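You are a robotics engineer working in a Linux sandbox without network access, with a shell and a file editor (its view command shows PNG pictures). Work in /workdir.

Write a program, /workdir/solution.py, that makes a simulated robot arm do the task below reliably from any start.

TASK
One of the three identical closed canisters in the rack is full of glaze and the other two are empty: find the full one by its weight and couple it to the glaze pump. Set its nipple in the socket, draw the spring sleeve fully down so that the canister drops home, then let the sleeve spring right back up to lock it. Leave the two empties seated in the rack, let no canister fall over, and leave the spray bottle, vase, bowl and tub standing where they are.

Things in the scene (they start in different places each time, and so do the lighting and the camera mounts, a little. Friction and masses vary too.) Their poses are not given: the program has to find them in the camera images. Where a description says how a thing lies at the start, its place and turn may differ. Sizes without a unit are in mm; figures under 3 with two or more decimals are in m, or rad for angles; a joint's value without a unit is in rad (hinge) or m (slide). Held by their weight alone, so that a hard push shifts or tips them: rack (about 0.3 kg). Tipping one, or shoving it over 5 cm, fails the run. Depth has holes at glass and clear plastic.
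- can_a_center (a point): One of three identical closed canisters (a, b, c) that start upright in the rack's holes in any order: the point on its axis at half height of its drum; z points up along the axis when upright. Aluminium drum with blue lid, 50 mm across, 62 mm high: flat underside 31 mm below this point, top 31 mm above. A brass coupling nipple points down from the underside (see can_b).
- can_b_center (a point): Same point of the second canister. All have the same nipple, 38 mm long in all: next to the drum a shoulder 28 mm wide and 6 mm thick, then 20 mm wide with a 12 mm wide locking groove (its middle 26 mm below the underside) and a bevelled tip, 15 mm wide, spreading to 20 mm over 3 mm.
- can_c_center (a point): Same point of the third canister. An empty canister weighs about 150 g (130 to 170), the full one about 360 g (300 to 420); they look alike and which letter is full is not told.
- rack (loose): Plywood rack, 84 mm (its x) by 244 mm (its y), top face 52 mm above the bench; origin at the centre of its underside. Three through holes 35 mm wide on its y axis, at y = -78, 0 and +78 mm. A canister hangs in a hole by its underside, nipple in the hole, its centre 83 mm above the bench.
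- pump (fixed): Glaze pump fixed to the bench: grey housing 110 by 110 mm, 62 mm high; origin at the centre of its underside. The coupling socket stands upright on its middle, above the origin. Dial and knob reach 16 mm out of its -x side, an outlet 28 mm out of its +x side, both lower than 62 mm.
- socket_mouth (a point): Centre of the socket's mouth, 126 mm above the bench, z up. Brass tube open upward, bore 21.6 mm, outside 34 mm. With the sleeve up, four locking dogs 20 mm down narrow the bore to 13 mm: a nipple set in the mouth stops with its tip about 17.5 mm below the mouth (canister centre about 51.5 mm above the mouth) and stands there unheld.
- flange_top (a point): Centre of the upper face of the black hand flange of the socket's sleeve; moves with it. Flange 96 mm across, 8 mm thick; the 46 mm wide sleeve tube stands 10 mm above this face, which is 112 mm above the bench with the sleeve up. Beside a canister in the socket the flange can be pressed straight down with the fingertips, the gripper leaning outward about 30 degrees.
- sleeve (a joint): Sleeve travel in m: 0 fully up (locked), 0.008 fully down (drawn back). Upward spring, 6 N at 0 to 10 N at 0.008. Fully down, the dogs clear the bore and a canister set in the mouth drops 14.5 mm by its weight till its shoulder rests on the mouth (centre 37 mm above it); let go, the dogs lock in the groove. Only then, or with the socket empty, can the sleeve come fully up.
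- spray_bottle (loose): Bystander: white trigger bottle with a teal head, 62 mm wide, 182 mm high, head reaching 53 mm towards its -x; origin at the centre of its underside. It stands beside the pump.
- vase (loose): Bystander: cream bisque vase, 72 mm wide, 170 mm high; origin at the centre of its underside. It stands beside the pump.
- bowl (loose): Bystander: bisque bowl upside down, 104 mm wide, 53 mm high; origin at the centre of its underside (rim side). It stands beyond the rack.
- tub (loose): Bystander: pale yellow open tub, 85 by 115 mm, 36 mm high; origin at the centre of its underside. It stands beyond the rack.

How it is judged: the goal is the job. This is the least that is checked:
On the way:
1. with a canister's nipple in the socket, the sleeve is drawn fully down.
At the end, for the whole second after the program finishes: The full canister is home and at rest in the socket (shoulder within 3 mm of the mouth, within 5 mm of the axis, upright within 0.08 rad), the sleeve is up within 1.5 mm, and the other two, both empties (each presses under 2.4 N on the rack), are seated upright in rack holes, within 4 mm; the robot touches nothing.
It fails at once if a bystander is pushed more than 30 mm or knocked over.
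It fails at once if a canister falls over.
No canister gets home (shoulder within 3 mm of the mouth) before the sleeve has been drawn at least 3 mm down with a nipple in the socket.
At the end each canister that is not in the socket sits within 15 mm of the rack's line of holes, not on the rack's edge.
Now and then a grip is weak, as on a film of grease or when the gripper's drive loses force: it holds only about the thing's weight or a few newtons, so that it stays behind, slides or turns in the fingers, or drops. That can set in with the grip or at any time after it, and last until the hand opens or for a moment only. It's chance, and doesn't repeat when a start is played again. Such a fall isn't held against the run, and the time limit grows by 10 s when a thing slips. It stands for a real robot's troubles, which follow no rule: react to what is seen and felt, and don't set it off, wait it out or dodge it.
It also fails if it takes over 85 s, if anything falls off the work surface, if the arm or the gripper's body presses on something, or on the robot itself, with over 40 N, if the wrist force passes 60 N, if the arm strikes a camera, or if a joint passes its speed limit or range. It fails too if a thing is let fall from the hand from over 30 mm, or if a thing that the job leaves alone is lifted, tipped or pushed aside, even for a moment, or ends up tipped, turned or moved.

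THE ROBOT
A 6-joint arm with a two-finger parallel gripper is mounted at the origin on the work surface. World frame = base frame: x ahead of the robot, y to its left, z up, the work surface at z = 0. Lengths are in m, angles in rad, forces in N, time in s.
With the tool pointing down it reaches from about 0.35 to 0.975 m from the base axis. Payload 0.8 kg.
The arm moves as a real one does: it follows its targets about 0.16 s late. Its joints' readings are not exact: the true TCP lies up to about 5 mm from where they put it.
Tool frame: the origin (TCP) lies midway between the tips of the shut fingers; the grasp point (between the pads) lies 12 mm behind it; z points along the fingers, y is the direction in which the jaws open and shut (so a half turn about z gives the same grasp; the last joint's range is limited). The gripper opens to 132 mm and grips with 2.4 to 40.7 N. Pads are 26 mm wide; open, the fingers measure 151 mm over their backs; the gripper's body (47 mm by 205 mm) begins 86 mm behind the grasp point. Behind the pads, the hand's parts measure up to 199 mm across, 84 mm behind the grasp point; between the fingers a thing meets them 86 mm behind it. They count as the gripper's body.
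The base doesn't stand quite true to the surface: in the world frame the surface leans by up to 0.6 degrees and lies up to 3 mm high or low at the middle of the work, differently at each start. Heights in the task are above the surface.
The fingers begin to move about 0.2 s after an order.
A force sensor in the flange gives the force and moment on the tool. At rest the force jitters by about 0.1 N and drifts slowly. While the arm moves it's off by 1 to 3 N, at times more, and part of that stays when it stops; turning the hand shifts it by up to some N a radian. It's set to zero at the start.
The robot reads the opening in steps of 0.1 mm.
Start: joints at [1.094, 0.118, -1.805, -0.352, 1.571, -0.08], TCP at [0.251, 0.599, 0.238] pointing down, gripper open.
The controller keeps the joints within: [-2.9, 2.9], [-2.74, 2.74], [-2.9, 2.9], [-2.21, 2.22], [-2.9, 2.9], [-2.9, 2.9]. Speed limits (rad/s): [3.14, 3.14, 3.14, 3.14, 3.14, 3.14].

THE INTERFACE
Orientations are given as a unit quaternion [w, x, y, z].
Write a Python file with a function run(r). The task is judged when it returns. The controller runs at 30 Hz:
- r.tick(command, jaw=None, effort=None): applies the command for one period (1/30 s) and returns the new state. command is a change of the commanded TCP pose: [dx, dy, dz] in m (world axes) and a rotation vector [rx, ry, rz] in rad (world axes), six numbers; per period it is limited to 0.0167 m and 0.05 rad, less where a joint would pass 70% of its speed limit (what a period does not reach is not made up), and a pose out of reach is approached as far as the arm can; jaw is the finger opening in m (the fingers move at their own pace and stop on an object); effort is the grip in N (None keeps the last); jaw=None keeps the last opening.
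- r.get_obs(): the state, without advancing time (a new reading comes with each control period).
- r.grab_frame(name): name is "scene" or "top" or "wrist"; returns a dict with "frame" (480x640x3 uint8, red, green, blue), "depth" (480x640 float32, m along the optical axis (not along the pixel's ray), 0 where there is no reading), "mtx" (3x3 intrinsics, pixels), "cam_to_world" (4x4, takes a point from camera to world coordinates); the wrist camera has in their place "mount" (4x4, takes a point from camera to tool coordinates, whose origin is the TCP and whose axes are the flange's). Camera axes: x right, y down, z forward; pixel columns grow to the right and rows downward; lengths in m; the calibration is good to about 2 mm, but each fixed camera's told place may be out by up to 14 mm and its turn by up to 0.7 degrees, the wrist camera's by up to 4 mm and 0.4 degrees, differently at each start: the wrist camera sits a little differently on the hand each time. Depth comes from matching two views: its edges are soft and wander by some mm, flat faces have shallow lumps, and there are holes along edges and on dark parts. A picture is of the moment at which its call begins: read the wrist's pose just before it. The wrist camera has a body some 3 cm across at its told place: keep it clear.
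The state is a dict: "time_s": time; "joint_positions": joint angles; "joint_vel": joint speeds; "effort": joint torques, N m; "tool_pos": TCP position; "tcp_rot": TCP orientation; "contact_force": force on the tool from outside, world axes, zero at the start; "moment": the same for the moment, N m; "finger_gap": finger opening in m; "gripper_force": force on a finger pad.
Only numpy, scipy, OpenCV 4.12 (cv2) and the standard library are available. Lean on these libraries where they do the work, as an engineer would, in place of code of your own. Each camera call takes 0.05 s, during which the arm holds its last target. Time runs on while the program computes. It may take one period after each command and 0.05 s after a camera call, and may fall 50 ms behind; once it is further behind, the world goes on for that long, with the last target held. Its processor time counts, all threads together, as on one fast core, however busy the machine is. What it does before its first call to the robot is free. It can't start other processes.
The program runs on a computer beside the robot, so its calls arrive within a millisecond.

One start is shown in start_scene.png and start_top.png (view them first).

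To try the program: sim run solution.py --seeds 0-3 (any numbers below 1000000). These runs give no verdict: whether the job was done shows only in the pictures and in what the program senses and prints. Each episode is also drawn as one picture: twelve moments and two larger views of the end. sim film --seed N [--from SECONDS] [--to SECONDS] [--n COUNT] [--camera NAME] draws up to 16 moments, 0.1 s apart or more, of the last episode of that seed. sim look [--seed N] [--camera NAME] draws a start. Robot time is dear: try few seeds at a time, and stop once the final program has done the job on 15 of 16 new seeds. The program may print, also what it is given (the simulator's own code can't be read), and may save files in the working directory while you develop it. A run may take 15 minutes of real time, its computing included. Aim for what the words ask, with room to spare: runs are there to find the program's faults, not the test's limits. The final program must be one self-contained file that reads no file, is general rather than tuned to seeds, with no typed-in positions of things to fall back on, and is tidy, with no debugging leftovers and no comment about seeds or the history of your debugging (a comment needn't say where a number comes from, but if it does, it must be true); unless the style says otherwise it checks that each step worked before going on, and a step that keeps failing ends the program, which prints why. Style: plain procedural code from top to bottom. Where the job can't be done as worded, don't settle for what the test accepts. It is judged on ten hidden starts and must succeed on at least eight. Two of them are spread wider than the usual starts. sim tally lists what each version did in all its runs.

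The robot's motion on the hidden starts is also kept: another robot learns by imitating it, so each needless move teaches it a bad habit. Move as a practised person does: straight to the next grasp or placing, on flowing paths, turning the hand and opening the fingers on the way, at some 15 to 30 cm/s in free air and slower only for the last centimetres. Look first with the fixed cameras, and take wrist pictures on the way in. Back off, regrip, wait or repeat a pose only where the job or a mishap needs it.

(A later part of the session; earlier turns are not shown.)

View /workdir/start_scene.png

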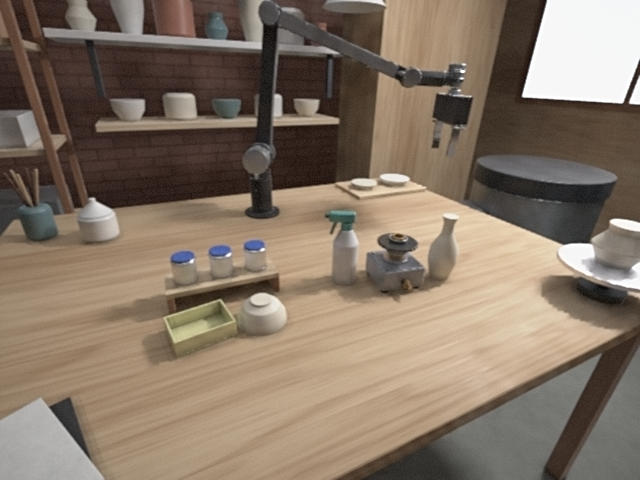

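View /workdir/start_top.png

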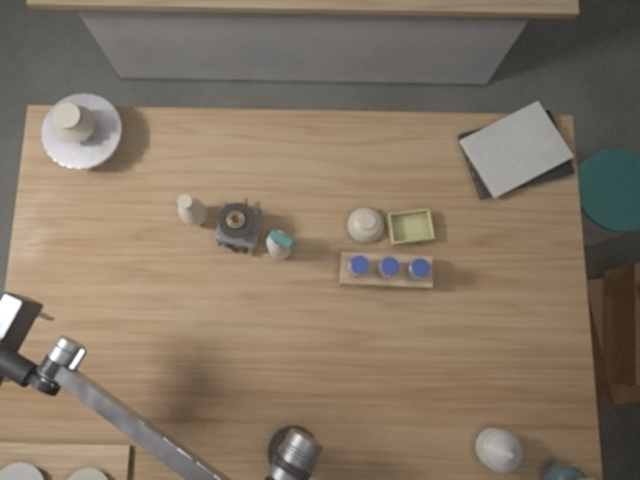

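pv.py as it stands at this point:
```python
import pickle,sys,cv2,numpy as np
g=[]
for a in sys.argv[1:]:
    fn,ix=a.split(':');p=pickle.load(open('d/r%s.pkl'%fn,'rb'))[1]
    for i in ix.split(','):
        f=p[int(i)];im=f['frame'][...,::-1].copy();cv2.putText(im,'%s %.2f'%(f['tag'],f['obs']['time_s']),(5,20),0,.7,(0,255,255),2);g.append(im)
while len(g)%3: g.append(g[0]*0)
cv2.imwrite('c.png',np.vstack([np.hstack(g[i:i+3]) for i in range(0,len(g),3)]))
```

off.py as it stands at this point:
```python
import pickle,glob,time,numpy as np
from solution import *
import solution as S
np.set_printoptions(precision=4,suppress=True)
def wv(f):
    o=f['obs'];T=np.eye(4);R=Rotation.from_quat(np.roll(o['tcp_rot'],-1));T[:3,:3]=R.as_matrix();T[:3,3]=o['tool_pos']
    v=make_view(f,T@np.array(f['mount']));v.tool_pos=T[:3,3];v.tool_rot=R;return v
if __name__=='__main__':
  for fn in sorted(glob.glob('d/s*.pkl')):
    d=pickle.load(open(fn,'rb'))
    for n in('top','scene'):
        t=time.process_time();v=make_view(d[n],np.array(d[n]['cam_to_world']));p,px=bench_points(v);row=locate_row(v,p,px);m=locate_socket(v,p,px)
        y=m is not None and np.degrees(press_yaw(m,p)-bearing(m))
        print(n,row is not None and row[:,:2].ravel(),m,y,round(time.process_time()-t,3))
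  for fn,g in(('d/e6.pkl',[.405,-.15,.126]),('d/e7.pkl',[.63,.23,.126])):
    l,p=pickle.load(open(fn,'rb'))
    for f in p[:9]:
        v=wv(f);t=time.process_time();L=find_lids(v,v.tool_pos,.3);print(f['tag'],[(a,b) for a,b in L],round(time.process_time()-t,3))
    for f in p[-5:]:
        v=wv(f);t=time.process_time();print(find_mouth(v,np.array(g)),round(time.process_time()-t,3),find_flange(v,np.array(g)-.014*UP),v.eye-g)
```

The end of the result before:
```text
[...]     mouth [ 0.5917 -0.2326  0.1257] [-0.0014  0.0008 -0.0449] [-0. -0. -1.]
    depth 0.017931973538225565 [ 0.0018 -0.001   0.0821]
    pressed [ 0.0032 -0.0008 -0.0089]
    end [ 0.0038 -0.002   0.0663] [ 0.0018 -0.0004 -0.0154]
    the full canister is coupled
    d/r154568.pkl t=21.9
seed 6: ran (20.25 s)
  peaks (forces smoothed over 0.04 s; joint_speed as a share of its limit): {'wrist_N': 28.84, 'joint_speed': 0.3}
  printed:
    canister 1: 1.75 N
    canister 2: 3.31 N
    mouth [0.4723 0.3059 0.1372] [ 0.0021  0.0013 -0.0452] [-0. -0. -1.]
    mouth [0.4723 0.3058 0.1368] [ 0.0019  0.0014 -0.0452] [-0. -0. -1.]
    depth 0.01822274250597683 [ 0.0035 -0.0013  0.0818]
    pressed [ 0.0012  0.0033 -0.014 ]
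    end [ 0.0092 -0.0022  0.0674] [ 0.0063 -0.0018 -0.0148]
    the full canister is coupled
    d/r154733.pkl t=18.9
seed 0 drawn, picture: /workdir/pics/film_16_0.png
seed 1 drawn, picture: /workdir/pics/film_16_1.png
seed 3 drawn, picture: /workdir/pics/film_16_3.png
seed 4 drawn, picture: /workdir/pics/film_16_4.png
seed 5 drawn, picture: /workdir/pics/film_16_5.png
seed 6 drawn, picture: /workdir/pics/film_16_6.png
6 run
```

```bash
cd /workdir; python3 pl.py d/r154152.pkl 3 15; cp a.png b.png; python3 pl.py d/r154095.pkl 5 21; python3 -c "
import pickle
for i,f in enumerate(pickle.load(open('d/r154095.pkl','rb'))[1]): print(i,f['tag'],f['obs']['time_s'])"; python3 pv.py 154095:3,4,5,6,7,11
```

View /workdir/a.png

View /workdir/b.png

View /workdir/c.png

```text
0 fixed_view 0.0
1 refine_row 3.0167
2 refine_row 3.3
3 heft 4.95
4 heft 6.2
5 carry 8.6833
6 carry 8.8667
7 insert 10.7833
8 insert 12.2
9 insert 13.6167
10 insert 14.9667
11 insert 16.95
12 work_sleeve 20.9667
```

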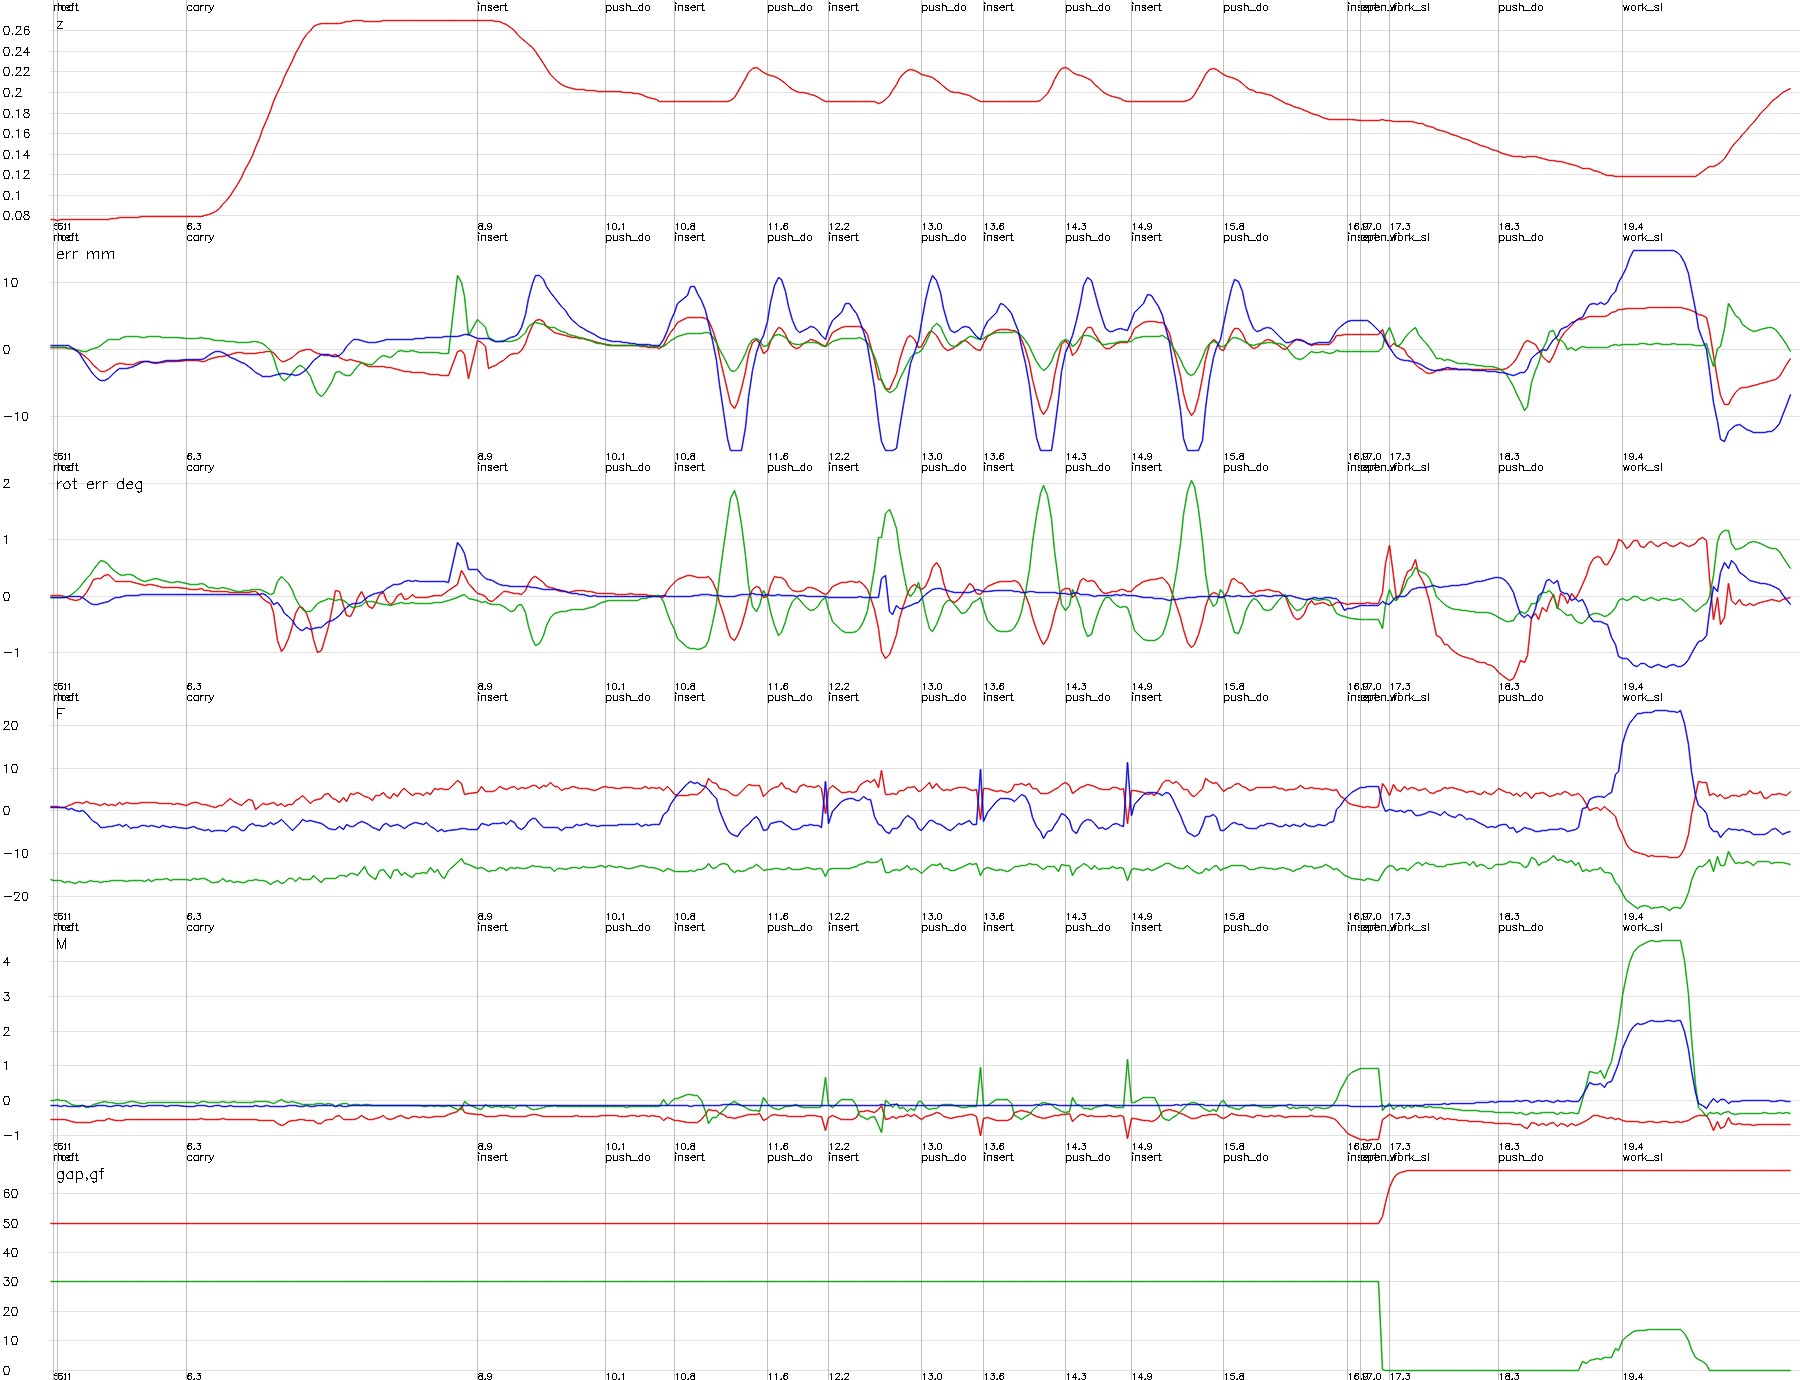

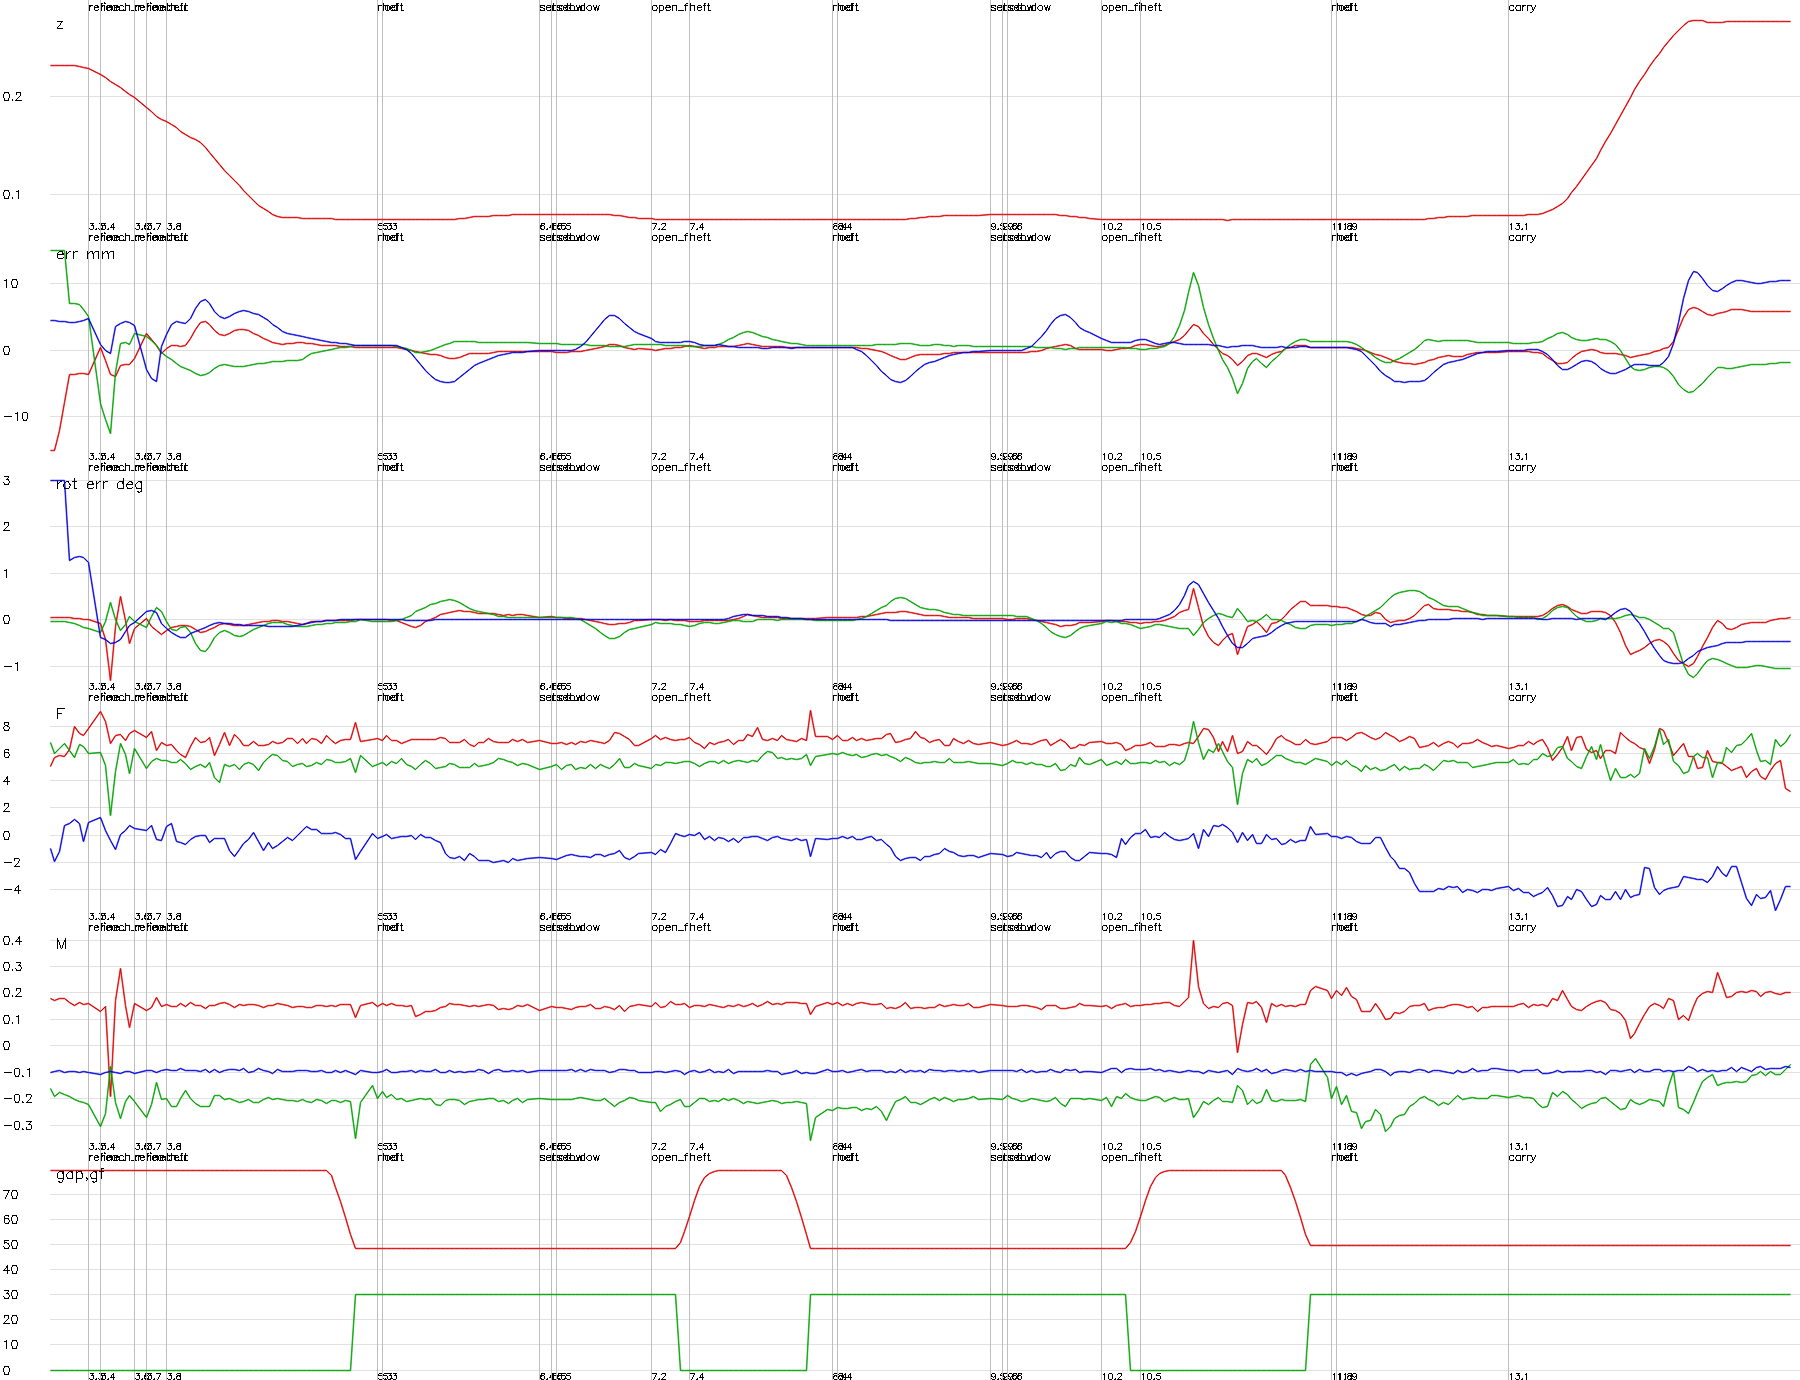

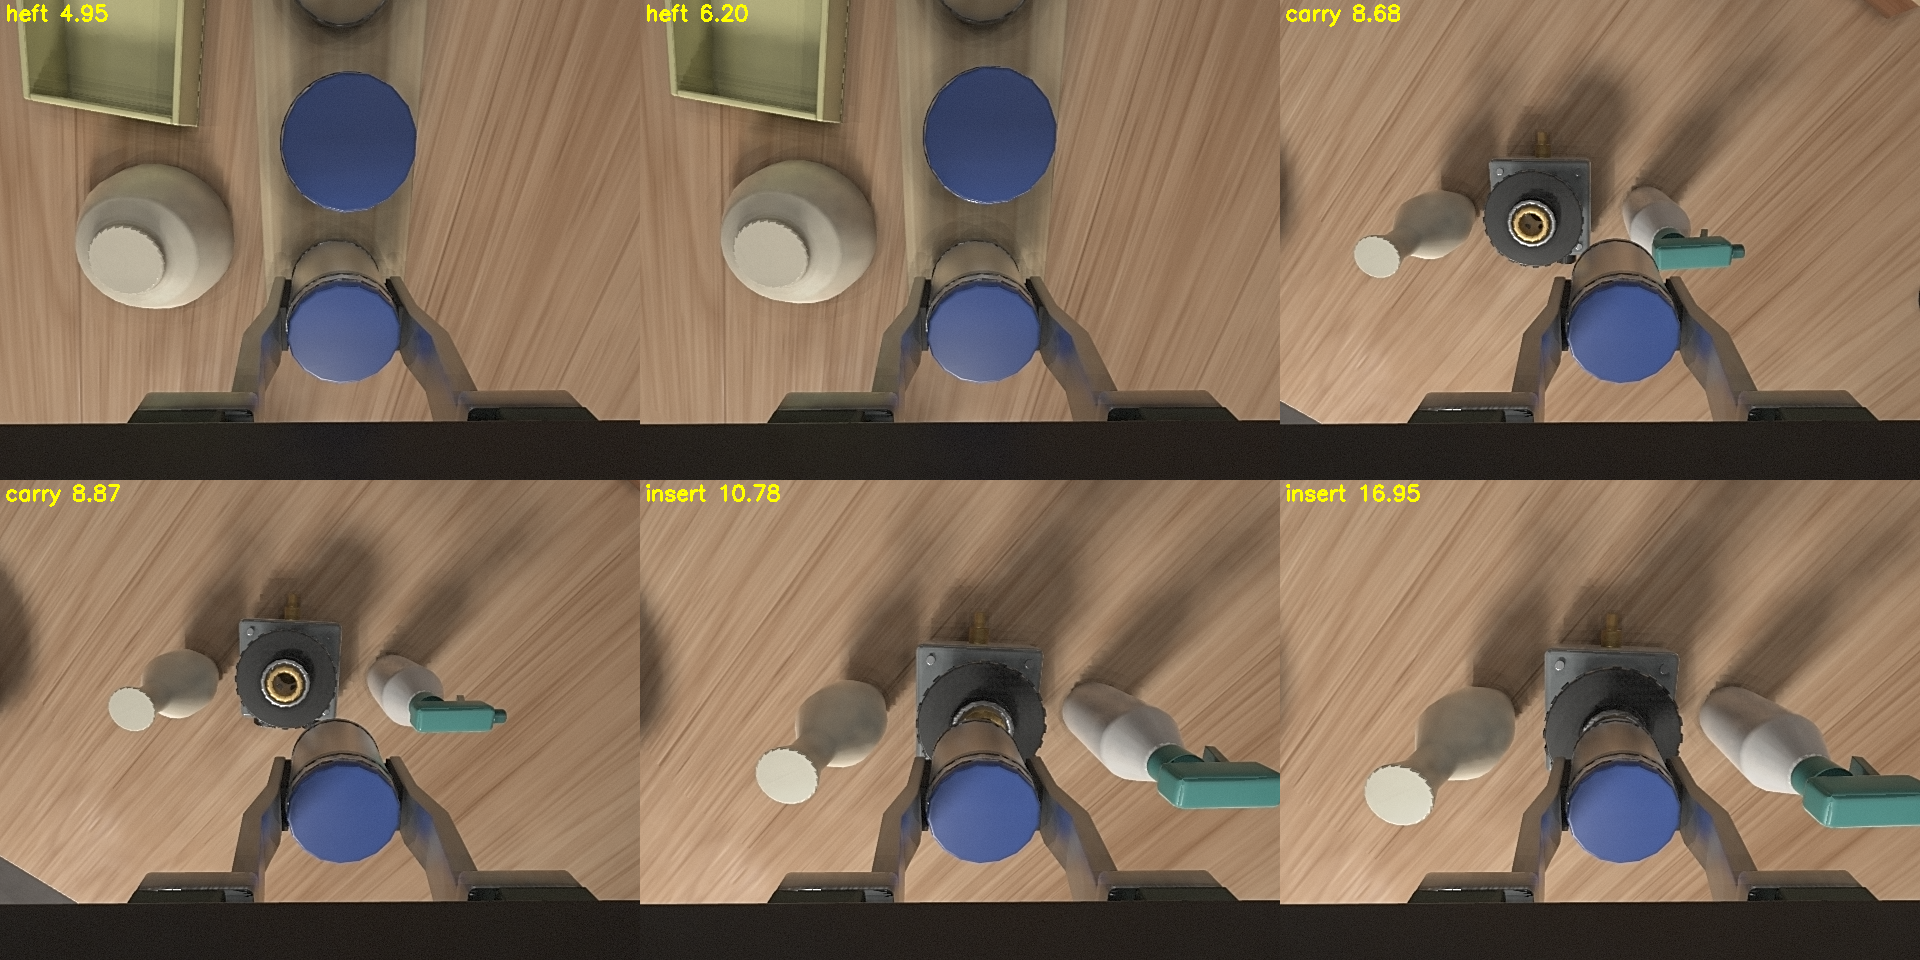

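```bash
cd /workdir; cat > an.py <<'E'
from off import *
import sys
for n in sys.argv[1:]:
    l,p=pickle.load(open('d/r%s.pkl'%n,'rb'));print(n);m=None
    v=make_view(p[0],np.array(p[0]['cam_to_world']));P,px=bench_points(v);g=locate_socket(v,P,px)
    for f in p:
        if f['name']!='wrist' or f['tag'] in('refine_row','set_down'): continue
        v=wv(f);P,_=points_at(v,np.ones((480,640)));P=P[::7];pt,nn=np.zeros(3),UP
        for b in(.025,.008,.003): pt,nn=fit_plane(P[abs((P-pt)@nn)<b])
        L=find_lids(v,v.tool_pos,.07);Ri=v.tool_rot.inv()
        s='%s table_w %s table_t %s lid_t %s'%(f['tag'],np.degrees(nn[:2]).round(2),np.degrees(Ri.apply(nn)[:2]).round(2),L and np.degrees(Ri.apply(L[0][1])[:2]).round(2))
        if f['tag']!='heft':
            if m is None: m=find_mouth(v,g)
            if m is not None:
                fl=find_flange(v,m-.014*UP);s+=' flange %s'%(fl is not None and ((fl-m)*1e3).round(1))
                if L: s+=' lid %s'%((L[0][0]-m)*1e3).round(1)
        print(s,'yaw %.0f'%np.degrees(bearing(v.tool_rot.apply([1,0,0]))))
E
python3 an.py 154095 154123 153897 154152 154568 154733
```

```text
154095
heft table_w [-0.93 -0.39] table_t [0.21 0.96] lid_t [0.32 0.91] yaw -79
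heft table_w [-0.91 -0.41] table_t [0.44 0.69] lid_t [0.25 0.96] yaw -79
carry table_w [-0.53 -1.06] table_t [0.42 0.97] lid_t [0.33 0.91] flange [ -1.5  -0.4 -14. ] lid [-54.7 -50.1 178.4] yaw -49
carry table_w [-0.5  -1.08] table_t [0.32 0.92] lid_t [0.25 0.75] flange [ -1.7   0.3 -14.4] lid [-42.6 -16.6 178.7] yaw -47
insert table_w [-0.5  -1.08] table_t [0.75 0.35] lid_t [0.49 0.83] flange [  0.   -0.2 -15.2] lid [ 3.3  1.7 99.1] yaw -47
insert table_w [-0.5  -1.08] table_t [0.63 0.66] lid_t [0.4  0.86] flange [  0.2   0.4 -15.2] lid [ 5.5  1.2 99.2] yaw -47
insert table_w [-0.5  -1.08] table_t [0.63 0.67] lid_t [0.41 0.88] flange [ -0.7  -0.2 -15.1] lid [-1.9  1.9 99.2] yaw -47
insert table_w [-0.5  -1.09] table_t [0.77 0.55] lid_t [0.31 0.91] flange [  0.5   0.3 -15.2] lid [ 4.3  4.5 99.2] yaw -47
insert table_w [-0.5  -1.08] table_t [0.84 0.89] lid_t [0.43 0.8 ] flange [ -0.8  -0.6 -15.1] lid [ 0.2 -3.2 81.4] yaw -47
work_sleeve table_w [-0.63 -0.84] table_t [-32.95   1.4 ] lid_t [-32.62   0.41] flange [  3.6  -5.  -12.9] lid [ 6.1 -9.9 69.3] yaw -48
154123
heft table_w [ 0.4  -0.23] table_t [-0.56  0.79] lid_t [-0.63  0.75] yaw 86
heft table_w [ 0.4  -0.23] table_t [0.06 0.64] lid_t [-0.63  0.81] yaw 86
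heft table_w [ 0.32 -0.15] table_t [-0.09  0.36] lid_t [-0.11  0.47] yaw 86
heft table_w [ 0.32 -0.16] table_t [0.02 0.44] lid_t [-0.12  0.37] yaw 86
heft table_w [ 0.24 -0.19] table_t [-0.18  0.27] lid_t [-0.19  0.4 ] yaw 86
heft table_w [ 0.24 -0.19] table_t [-0.05  0.44] lid_t [-0.17  0.39] yaw 86
carry table_w [ 0.21 -0.02] table_t [0.52 1.1 ] lid_t [-0.11  0.37] flange [ -1.9   0.5 -14. ] lid [-35.   73.4 188.3] yaw 31
carry table_w [0.2  0.01] table_t [-0.03  0.23] lid_t [-0.08  0.34] flange [ -1.3  -1.5 -13.9] lid [-39.4  33.2 179.5] yaw 26
insert table_w [0.21 0.03] table_t [0.49 0.35] lid_t [0.42 0.42] flange [ -1.   -0.8 -14.2] lid [ 2.3  0.1 82.2] yaw 26
work_sleeve table_w [ 0.22 -0.11] table_t [-32.91   0.13] lid_t [-31.49   0.58] flange [  3.5   1.8 -13.3] lid [ 7.2  4.2 68.6] yaw 26
153897
heft table_w [-0.67 -0.36] table_t [-0.51 -0.49] lid_t [-0.49 -0.58] yaw 75
heft table_w [-0.67 -0.37] table_t [-0.43 -0.33] lid_t [-0.36 -0.48] yaw 75
carry table_w [-0.9  -0.41] table_t [0.01 0.71] lid_t [-0.35 -0.51] flange [ -0.8   1.  -14. ] lid [ -1.4  95.7 192.3] yaw -2
carry table_w [-0.93 -0.37] table_t [-0.83  0.72] lid_t [-0.49 -0.45] flange [ -0.   -1.6 -13.7] lid [-15.   46.8 185.1] yaw -9
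insert table_w [-0.9  -0.33] table_t [-0.47  0.76] lid_t [ 0.57 -0.44] flange False lid [ 2.5 -0.6 83.1] yaw -8
work_sleeve table_w [-0.89 -0.3 ] table_t [-33.8    0.38] lid_t [-33.37   1.32] flange [  4.2  -1.5 -13.5] lid [ 5.6 -2.2 68.4] yaw -9
154152
heft table_w [-0.39  0.06] table_t [0.03 0.39] lid_t [0.18 0.47] yaw -105
heft table_w [-0.38  0.03] table_t [0.02 0.02] lid_t [0.19 0.35] yaw -105
heft table_w [-0.39  0.06] table_t [0.01 0.39] lid_t [0.22 0.51] yaw -105
heft table_w [-0.38  0.06] table_t [0.08 0.05] lid_t [0.13 0.42] yaw -105
heft table_w [-0.44  0.06] table_t [-0.27  0.43] lid_t [-0.16  0.43] yaw -105
heft table_w [-0.41  0.05] table_t [0.06 0.1 ] lid_t [-0.24  0.46] yaw -105
carry table_w [-0.02 -0.44] table_t [ 0.84 -0.59] lid_t [-0.27  0.44] flange [ -1.9  -1.3 -14. ] lid [-27.4 -58.3 189.9] yaw -42
carry table_w [ 0.03 -0.47] table_t [0.41 0.26] lid_t [-0.32  0.42] flange [ -3.   -0.8 -14.4] lid [-35.9 -21.1 182.3] yaw -37
insert table_w [ 0.03 -0.48] table_t [0.75 0.5 ] lid_t [0.94 0.25] flange [ -1.2  -1.  -15.4] lid [ 2.1 -2.1 80.7] yaw -38
work_sleeve table_w [-0.09 -0.4 ] table_t [-32.86   0.32] lid_t [-33.08   2.01] flange [  1.3  -4.3 -14.5] lid [ 2.8 -3.5 66.9] yaw -38
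154568
heft table_w [-0.21 -0.86] table_t [-0.83  0.08] lid_t [-0.85  0.03] yaw 69
heft table_w [-0.21 -0.86] table_t [-0.66  0.29] lid_t [-0.77  0.09] yaw 69
heft table_w [-0.25 -0.77] table_t [-0.97  0.3 ] lid_t [-0.87  0.16] yaw 69
heft table_w [-0.25 -0.78] table_t [-0.38  0.12] lid_t [-0.77  0.18] yaw 69
heft table_w [-0.38 -0.78] table_t [-1.06  0.16] lid_t [-0.91  0.16] yaw 70
heft table_w [-0.38 -0.77] table_t [-0.62 -0.07] lid_t [-1.    0.23] yaw 69
carry table_w [-0.42 -0.58] table_t [0.04 0.52] lid_t [-1.06  0.19] flange [ -0.7   1.6 -14. ] lid [-24.8 100.8 189.2] yaw -16
carry table_w [-0.44 -0.54] table_t [0.02 2.14] lid_t [-1.09  0.2 ] flange [ -1.2  -0.6 -13.7] lid [-19.5  40.2 188.6] yaw -22
insert table_w [-0.43 -0.52] table_t [0.17 0.82] lid_t [-0.08  0.26] flange [ -0.9  -0.1 -13.8] lid [ 1.6 -1.2 82.4] yaw -22
work_sleeve table_w [-0.38 -0.38] table_t [-33.08   0.88] lid_t [-32.     0.56] flange [  1.4  -0.7 -15.1] lid [ 3.6 -2.3 66.6] yaw -23
154733
heft table_w [-0.36 -0.23] table_t [0.22 0.28] lid_t [0.38 0.2 ] yaw -98
heft table_w [-0.35 -0.27] table_t [-0.07 -0.02] lid_t [0.29 0.18] yaw -98
heft table_w [-0.38 -0.31] table_t [0.22 0.37] lid_t [0.3  0.39] yaw -98
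heft table_w [-0.37 -0.3 ] table_t [0.39 0.12] lid_t [0.21 0.39] yaw -98
carry table_w [ 0.21 -0.67] table_t [1.14 0.16] lid_t [0.18 0.44] flange [ -0.5  -1.4 -14. ] lid [-11.9 -86.8 187.3] yaw -10
carry table_w [ 0.27 -0.68] table_t [0.79 1.5 ] lid_t [0.17 0.41] flange [ -0.5  -1.7 -14.4] lid [-23.1 -44.3 179.3] yaw -3
insert table_w [ 0.3 -0.7] table_t [0.68 0.61] lid_t [0.98 0.32] flange [ -0.3  -0.3 -15. ] lid [ 3.4 -1.5 81.4] yaw -3
work_sleeve table_w [ 0.2  -0.61] table_t [-32.93   0.8 ] lid_t [-33.01   0.52] flange [  6.2  -1.9 -15.1] lid [ 9.2 -2.3 67. ] yaw -3
```

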